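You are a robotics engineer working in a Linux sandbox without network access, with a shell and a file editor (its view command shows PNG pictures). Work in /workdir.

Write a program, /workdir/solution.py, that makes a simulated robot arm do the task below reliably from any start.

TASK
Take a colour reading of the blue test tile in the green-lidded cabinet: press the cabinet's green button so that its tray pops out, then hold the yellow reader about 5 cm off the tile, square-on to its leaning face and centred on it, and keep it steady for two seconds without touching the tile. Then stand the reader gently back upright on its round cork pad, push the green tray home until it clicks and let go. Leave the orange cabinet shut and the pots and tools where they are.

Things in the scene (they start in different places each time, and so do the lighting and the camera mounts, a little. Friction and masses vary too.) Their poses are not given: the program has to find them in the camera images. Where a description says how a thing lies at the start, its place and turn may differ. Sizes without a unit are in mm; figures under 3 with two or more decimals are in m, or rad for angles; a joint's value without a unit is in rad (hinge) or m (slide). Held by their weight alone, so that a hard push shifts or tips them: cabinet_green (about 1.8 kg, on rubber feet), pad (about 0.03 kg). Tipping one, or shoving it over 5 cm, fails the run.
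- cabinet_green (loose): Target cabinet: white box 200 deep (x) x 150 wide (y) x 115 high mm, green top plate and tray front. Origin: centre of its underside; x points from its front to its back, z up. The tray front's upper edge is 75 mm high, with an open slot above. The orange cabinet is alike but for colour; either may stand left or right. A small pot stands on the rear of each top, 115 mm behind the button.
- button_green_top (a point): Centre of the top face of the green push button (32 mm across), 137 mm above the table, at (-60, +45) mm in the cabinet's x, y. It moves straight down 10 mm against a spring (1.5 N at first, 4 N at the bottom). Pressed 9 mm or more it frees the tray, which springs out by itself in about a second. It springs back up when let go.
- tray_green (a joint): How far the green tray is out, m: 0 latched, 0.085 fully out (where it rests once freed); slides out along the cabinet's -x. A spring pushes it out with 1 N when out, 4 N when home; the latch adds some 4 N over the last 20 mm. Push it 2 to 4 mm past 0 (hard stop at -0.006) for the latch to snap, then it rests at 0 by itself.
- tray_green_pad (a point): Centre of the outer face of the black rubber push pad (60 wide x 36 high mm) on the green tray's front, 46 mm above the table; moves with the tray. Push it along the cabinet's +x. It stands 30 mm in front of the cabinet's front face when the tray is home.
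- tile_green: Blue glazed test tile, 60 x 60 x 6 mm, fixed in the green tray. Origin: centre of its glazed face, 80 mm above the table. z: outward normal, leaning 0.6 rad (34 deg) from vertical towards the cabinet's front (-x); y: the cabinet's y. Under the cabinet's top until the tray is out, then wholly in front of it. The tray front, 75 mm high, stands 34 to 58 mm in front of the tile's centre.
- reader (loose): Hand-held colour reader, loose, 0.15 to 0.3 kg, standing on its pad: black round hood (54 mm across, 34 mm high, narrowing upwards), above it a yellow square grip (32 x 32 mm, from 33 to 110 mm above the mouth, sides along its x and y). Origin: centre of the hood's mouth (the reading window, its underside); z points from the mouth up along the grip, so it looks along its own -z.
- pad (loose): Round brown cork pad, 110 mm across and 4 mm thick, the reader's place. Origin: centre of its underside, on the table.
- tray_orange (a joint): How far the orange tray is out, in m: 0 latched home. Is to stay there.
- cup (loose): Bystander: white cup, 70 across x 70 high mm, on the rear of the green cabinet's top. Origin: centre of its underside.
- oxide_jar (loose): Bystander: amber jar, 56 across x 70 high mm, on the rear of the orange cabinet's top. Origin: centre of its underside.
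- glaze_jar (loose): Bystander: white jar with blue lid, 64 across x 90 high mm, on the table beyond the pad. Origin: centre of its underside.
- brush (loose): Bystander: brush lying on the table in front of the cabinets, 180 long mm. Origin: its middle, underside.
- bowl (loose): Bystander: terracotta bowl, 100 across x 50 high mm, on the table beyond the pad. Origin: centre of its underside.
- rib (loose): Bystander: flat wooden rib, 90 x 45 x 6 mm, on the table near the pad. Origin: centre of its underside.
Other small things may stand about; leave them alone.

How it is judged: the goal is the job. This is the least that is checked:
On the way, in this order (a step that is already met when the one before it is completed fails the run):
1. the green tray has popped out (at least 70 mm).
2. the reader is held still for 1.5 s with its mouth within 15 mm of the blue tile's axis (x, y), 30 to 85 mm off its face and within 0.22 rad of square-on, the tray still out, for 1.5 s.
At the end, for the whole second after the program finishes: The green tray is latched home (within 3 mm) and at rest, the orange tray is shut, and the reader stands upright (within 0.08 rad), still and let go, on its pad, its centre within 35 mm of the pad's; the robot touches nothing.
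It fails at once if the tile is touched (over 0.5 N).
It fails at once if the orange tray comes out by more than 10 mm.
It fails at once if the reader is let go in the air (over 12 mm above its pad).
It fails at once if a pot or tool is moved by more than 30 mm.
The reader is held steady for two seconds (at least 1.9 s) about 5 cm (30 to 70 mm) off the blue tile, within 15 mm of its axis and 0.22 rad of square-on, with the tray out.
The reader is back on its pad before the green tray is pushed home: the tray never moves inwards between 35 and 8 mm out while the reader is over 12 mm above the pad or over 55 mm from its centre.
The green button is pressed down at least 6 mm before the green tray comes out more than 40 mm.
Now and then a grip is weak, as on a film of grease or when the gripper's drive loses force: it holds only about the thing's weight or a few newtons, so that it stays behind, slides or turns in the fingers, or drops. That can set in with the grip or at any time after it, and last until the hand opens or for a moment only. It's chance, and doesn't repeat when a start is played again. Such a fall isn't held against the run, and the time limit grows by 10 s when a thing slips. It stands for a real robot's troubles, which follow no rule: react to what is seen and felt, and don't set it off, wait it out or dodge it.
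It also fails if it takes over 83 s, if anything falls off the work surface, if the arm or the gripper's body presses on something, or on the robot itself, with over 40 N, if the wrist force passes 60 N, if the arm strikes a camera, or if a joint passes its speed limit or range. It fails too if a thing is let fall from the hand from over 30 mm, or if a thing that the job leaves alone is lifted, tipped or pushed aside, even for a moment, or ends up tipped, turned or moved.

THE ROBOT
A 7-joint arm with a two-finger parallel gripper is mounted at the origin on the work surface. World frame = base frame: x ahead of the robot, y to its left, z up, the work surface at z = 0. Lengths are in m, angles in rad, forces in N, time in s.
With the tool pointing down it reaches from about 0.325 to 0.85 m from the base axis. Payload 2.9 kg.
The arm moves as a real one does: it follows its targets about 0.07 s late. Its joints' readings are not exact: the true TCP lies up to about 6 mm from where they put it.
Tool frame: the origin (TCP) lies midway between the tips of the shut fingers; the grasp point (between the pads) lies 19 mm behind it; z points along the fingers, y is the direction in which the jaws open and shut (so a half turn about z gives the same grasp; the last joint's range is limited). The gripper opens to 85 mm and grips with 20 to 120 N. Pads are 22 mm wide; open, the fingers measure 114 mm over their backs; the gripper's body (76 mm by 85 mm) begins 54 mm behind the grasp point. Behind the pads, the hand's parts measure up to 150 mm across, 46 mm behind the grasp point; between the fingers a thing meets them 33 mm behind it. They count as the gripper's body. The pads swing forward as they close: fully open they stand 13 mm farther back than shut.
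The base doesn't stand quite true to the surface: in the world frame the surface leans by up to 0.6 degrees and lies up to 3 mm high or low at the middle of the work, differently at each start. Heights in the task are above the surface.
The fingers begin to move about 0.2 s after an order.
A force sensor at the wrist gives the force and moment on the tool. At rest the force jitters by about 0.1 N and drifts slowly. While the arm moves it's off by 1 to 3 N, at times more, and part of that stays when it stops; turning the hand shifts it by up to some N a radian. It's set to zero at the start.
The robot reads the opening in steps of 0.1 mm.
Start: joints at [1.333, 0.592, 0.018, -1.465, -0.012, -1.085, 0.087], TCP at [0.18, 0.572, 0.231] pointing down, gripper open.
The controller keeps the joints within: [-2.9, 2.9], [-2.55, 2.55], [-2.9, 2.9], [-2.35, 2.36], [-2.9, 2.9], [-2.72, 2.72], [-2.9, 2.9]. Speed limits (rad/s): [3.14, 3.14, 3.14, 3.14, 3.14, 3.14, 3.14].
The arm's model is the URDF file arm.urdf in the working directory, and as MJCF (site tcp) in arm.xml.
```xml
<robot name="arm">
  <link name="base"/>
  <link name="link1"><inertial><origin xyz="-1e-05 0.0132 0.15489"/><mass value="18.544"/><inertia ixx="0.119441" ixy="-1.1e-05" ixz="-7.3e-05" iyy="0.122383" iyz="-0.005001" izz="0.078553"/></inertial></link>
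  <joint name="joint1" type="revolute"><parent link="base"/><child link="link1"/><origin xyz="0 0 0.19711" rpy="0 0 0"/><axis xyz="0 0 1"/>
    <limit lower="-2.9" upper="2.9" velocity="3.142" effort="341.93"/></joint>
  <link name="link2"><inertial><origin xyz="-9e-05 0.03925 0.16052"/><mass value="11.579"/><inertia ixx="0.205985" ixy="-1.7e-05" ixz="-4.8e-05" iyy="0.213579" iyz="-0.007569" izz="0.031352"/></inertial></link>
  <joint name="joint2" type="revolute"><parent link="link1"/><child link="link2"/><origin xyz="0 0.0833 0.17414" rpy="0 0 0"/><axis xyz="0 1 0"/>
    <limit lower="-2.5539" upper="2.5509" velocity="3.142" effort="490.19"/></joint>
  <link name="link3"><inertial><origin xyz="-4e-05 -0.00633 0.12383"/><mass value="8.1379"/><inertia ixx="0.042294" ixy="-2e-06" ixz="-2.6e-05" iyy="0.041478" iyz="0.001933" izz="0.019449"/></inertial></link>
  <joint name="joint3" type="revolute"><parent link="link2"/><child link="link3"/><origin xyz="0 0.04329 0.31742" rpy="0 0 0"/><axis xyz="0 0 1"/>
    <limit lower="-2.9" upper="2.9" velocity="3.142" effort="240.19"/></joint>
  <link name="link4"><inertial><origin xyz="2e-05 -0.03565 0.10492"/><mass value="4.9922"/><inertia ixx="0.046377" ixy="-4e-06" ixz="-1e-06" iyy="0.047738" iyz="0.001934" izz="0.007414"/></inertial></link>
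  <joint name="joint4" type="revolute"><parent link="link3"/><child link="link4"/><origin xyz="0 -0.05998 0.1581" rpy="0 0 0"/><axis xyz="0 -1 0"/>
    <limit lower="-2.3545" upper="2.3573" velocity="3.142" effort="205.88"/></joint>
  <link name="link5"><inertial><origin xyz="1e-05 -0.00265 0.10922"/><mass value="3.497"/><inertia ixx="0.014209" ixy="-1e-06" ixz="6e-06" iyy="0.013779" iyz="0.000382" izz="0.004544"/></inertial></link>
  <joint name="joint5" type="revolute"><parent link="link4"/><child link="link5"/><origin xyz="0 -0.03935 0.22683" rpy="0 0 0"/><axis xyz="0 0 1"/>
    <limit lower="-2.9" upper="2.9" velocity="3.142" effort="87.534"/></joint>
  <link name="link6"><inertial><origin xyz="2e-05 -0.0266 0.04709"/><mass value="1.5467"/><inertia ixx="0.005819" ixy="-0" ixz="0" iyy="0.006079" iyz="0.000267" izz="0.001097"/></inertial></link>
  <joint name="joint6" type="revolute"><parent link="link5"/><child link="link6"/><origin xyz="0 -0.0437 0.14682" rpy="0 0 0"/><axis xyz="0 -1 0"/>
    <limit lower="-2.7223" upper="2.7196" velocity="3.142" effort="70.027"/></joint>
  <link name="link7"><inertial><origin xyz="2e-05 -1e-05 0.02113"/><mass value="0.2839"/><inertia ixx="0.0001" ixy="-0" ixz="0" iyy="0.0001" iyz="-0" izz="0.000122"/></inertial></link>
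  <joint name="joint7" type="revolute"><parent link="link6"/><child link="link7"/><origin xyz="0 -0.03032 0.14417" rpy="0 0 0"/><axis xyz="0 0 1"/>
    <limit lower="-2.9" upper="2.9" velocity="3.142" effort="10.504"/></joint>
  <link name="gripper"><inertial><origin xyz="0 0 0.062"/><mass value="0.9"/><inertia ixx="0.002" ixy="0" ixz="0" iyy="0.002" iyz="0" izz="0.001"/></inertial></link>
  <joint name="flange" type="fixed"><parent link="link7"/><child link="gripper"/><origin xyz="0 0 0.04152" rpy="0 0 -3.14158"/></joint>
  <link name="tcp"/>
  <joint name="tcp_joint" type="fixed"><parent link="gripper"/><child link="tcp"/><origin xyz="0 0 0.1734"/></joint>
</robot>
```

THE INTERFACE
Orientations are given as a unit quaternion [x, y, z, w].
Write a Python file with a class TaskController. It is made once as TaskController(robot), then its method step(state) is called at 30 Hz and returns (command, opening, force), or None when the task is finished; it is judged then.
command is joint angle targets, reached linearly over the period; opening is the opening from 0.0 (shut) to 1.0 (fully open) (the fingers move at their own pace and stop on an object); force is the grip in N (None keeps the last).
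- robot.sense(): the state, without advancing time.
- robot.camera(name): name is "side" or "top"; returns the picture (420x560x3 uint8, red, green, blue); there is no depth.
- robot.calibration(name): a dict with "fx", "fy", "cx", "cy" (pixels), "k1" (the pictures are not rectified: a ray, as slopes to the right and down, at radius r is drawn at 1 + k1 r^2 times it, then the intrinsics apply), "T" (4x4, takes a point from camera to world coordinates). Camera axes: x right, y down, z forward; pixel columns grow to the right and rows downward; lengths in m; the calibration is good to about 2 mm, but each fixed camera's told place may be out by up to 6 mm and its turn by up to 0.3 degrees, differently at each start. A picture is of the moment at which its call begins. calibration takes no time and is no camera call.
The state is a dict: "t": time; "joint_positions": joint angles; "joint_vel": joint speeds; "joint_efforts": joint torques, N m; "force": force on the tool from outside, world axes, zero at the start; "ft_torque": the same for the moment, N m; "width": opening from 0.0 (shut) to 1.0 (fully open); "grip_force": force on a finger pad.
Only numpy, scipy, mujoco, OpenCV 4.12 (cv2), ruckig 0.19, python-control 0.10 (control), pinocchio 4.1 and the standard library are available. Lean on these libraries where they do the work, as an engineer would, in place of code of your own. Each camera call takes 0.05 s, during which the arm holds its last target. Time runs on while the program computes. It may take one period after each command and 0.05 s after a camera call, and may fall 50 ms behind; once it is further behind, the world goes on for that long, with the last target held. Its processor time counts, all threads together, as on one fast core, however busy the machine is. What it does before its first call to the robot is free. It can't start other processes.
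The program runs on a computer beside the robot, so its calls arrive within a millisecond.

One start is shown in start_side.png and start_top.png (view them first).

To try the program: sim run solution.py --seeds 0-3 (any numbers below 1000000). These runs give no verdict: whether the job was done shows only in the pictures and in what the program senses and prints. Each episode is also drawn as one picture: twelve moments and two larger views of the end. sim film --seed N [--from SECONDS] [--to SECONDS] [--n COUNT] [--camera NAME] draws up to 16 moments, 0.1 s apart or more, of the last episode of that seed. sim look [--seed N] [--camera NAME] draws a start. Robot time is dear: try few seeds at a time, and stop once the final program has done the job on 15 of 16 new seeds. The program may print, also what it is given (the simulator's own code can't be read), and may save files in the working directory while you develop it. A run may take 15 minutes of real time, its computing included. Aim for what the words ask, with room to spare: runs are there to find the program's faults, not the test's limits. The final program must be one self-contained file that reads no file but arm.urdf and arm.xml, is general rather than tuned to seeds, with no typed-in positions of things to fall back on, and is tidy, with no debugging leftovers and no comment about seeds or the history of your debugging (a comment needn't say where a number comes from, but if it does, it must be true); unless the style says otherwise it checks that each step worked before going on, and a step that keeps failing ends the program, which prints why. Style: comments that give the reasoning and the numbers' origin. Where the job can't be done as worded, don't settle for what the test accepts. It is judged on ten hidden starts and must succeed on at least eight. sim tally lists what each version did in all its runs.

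View /workdir/start_side.png

View /workdir/start_top.png

```bash
cd /workdir; ls -la; cat arm.xml; sim --help; nproc; python3 -V
```

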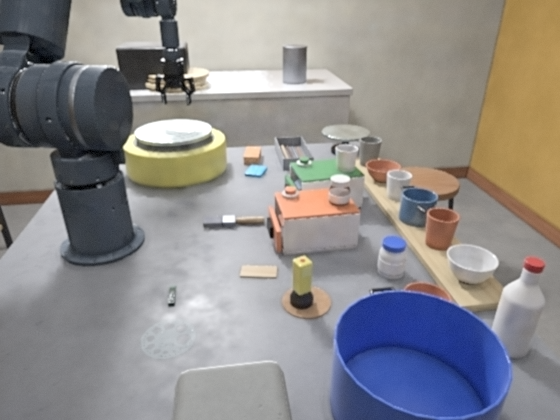

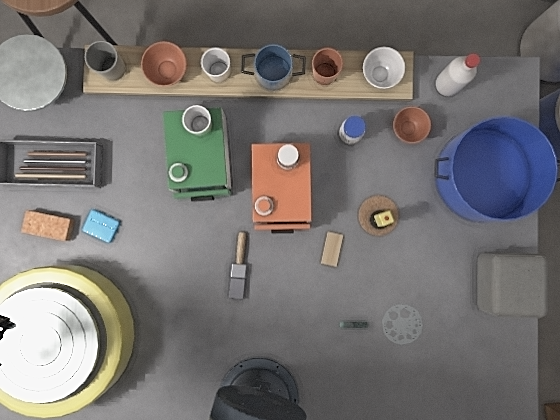

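```text
total 640
drwxr-xr-x  3 agent agent   4096 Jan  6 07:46 .
drwxr-xr-x 23 root  root    4096 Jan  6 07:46 ..
-rw-r--r--  1 agent agent   3506 Jan  1  1970 arm.urdf
-rw-r--r--  1 agent agent   2439 Jan  1  1970 arm.xml
drwxr-xr-x  2 agent agent   4096 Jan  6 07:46 pics
-rw-r--r--  1 agent agent 294174 Jan  1  1970 start_side.png
-rw-r--r--  1 agent agent 337065 Jan  1  1970 start_top.png
<mujoco model="arm">
  <compiler angle="radian" eulerseq="XYZ"/>
  <worldbody>
    <body name="link1" pos="0 0 0.19711" euler="0 0 0">
      <joint name="joint1" axis="0 0 1" range="-2.9 2.9" armature="8.77"/>
      <inertial pos="-1e-05 0.0132 0.15489" mass="18.544" fullinertia="0.119441 0.122383 0.078553 -1.1e-05 -7.3e-05 -0.005001"/>
      <body name="link2" pos="0 0.0833 0.17414" euler="0 0 0">
        <joint name="joint2" axis="0 1 0" range="-2.5539 2.5509" armature="25.7"/>
        <inertial pos="-9e-05 0.03925 0.16052" mass="11.579" fullinertia="0.205985 0.213579 0.031352 -1.7e-05 -4.8e-05 -0.007569"/>
        <body name="link3" pos="0 0.04329 0.31742" euler="0 0 0">
          <joint name="joint3" axis="0 0 1" range="-2.9 2.9" armature="4.81"/>
          <inertial pos="-4e-05 -0.00633 0.12383" mass="8.1379" fullinertia="0.042294 0.041478 0.019449 -2e-06 -2.6e-05 0.001933"/>
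          <body name="link4" pos="0 -0.05998 0.1581" euler="0 0 0">
            <joint name="joint4" axis="0 -1 0" range="-2.3545 2.3573" armature="4.63"/>
            <inertial pos="2e-05 -0.03565 0.10492" mass="4.9922" fullinertia="0.046377 0.047738 0.007414 -4e-06 -1e-06 0.001934"/>
            <body name="link5" pos="0 -0.03935 0.22683" euler="0 0 0">
              <joint name="joint5" axis="0 0 1" range="-2.9 2.9" armature="0.949"/>
              <inertial pos="1e-05 -0.00265 0.10922" mass="3.497" fullinertia="0.014209 0.013779 0.004544 -1e-06 6e-06 0.000382"/>
              <body name="link6" pos="0 -0.0437 0.14682" euler="0 0 0">
                <joint name="joint6" axis="0 -1 0" range="-2.7223 2.7196" armature="0.903"/>
                <inertial pos="2e-05 -0.0266 0.04709" mass="1.5467" fullinertia="0.005819 0.006079 0.001097 -0 0 0.000267"/>
                <body name="link7" pos="0 -0.03032 0.14417" euler="0 0 0">
                  <joint name="joint7" axis="0 0 1" range="-2.9 2.9" armature="0.0408"/>
                  <inertial pos="2e-05 -1e-05 0.02113" mass="0.2839" fullinertia="0.0001 0.0001 0.000122 -0 0 -0"/>
                  <body name="gripper" pos="0 0 0.04152" euler="0 0 -3.14158">
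                    <inertial pos="0 0 0.062" mass="0.9" diaginertia="0.002 0.002 0.001"/>
                    <site name="tcp" pos="0 0 0.1734"/>
                  </body>
                </body>
              </body>
            </body>
          </body>
        </body>
      </body>
    </body>
  </worldbody>
</mujoco>usage: sim [-h] {run,look,film,tally} ...

positional arguments:
  {run,look,film,tally}

options:
  -h, --help            show this help message and exit
4
Python 3.13.15
```

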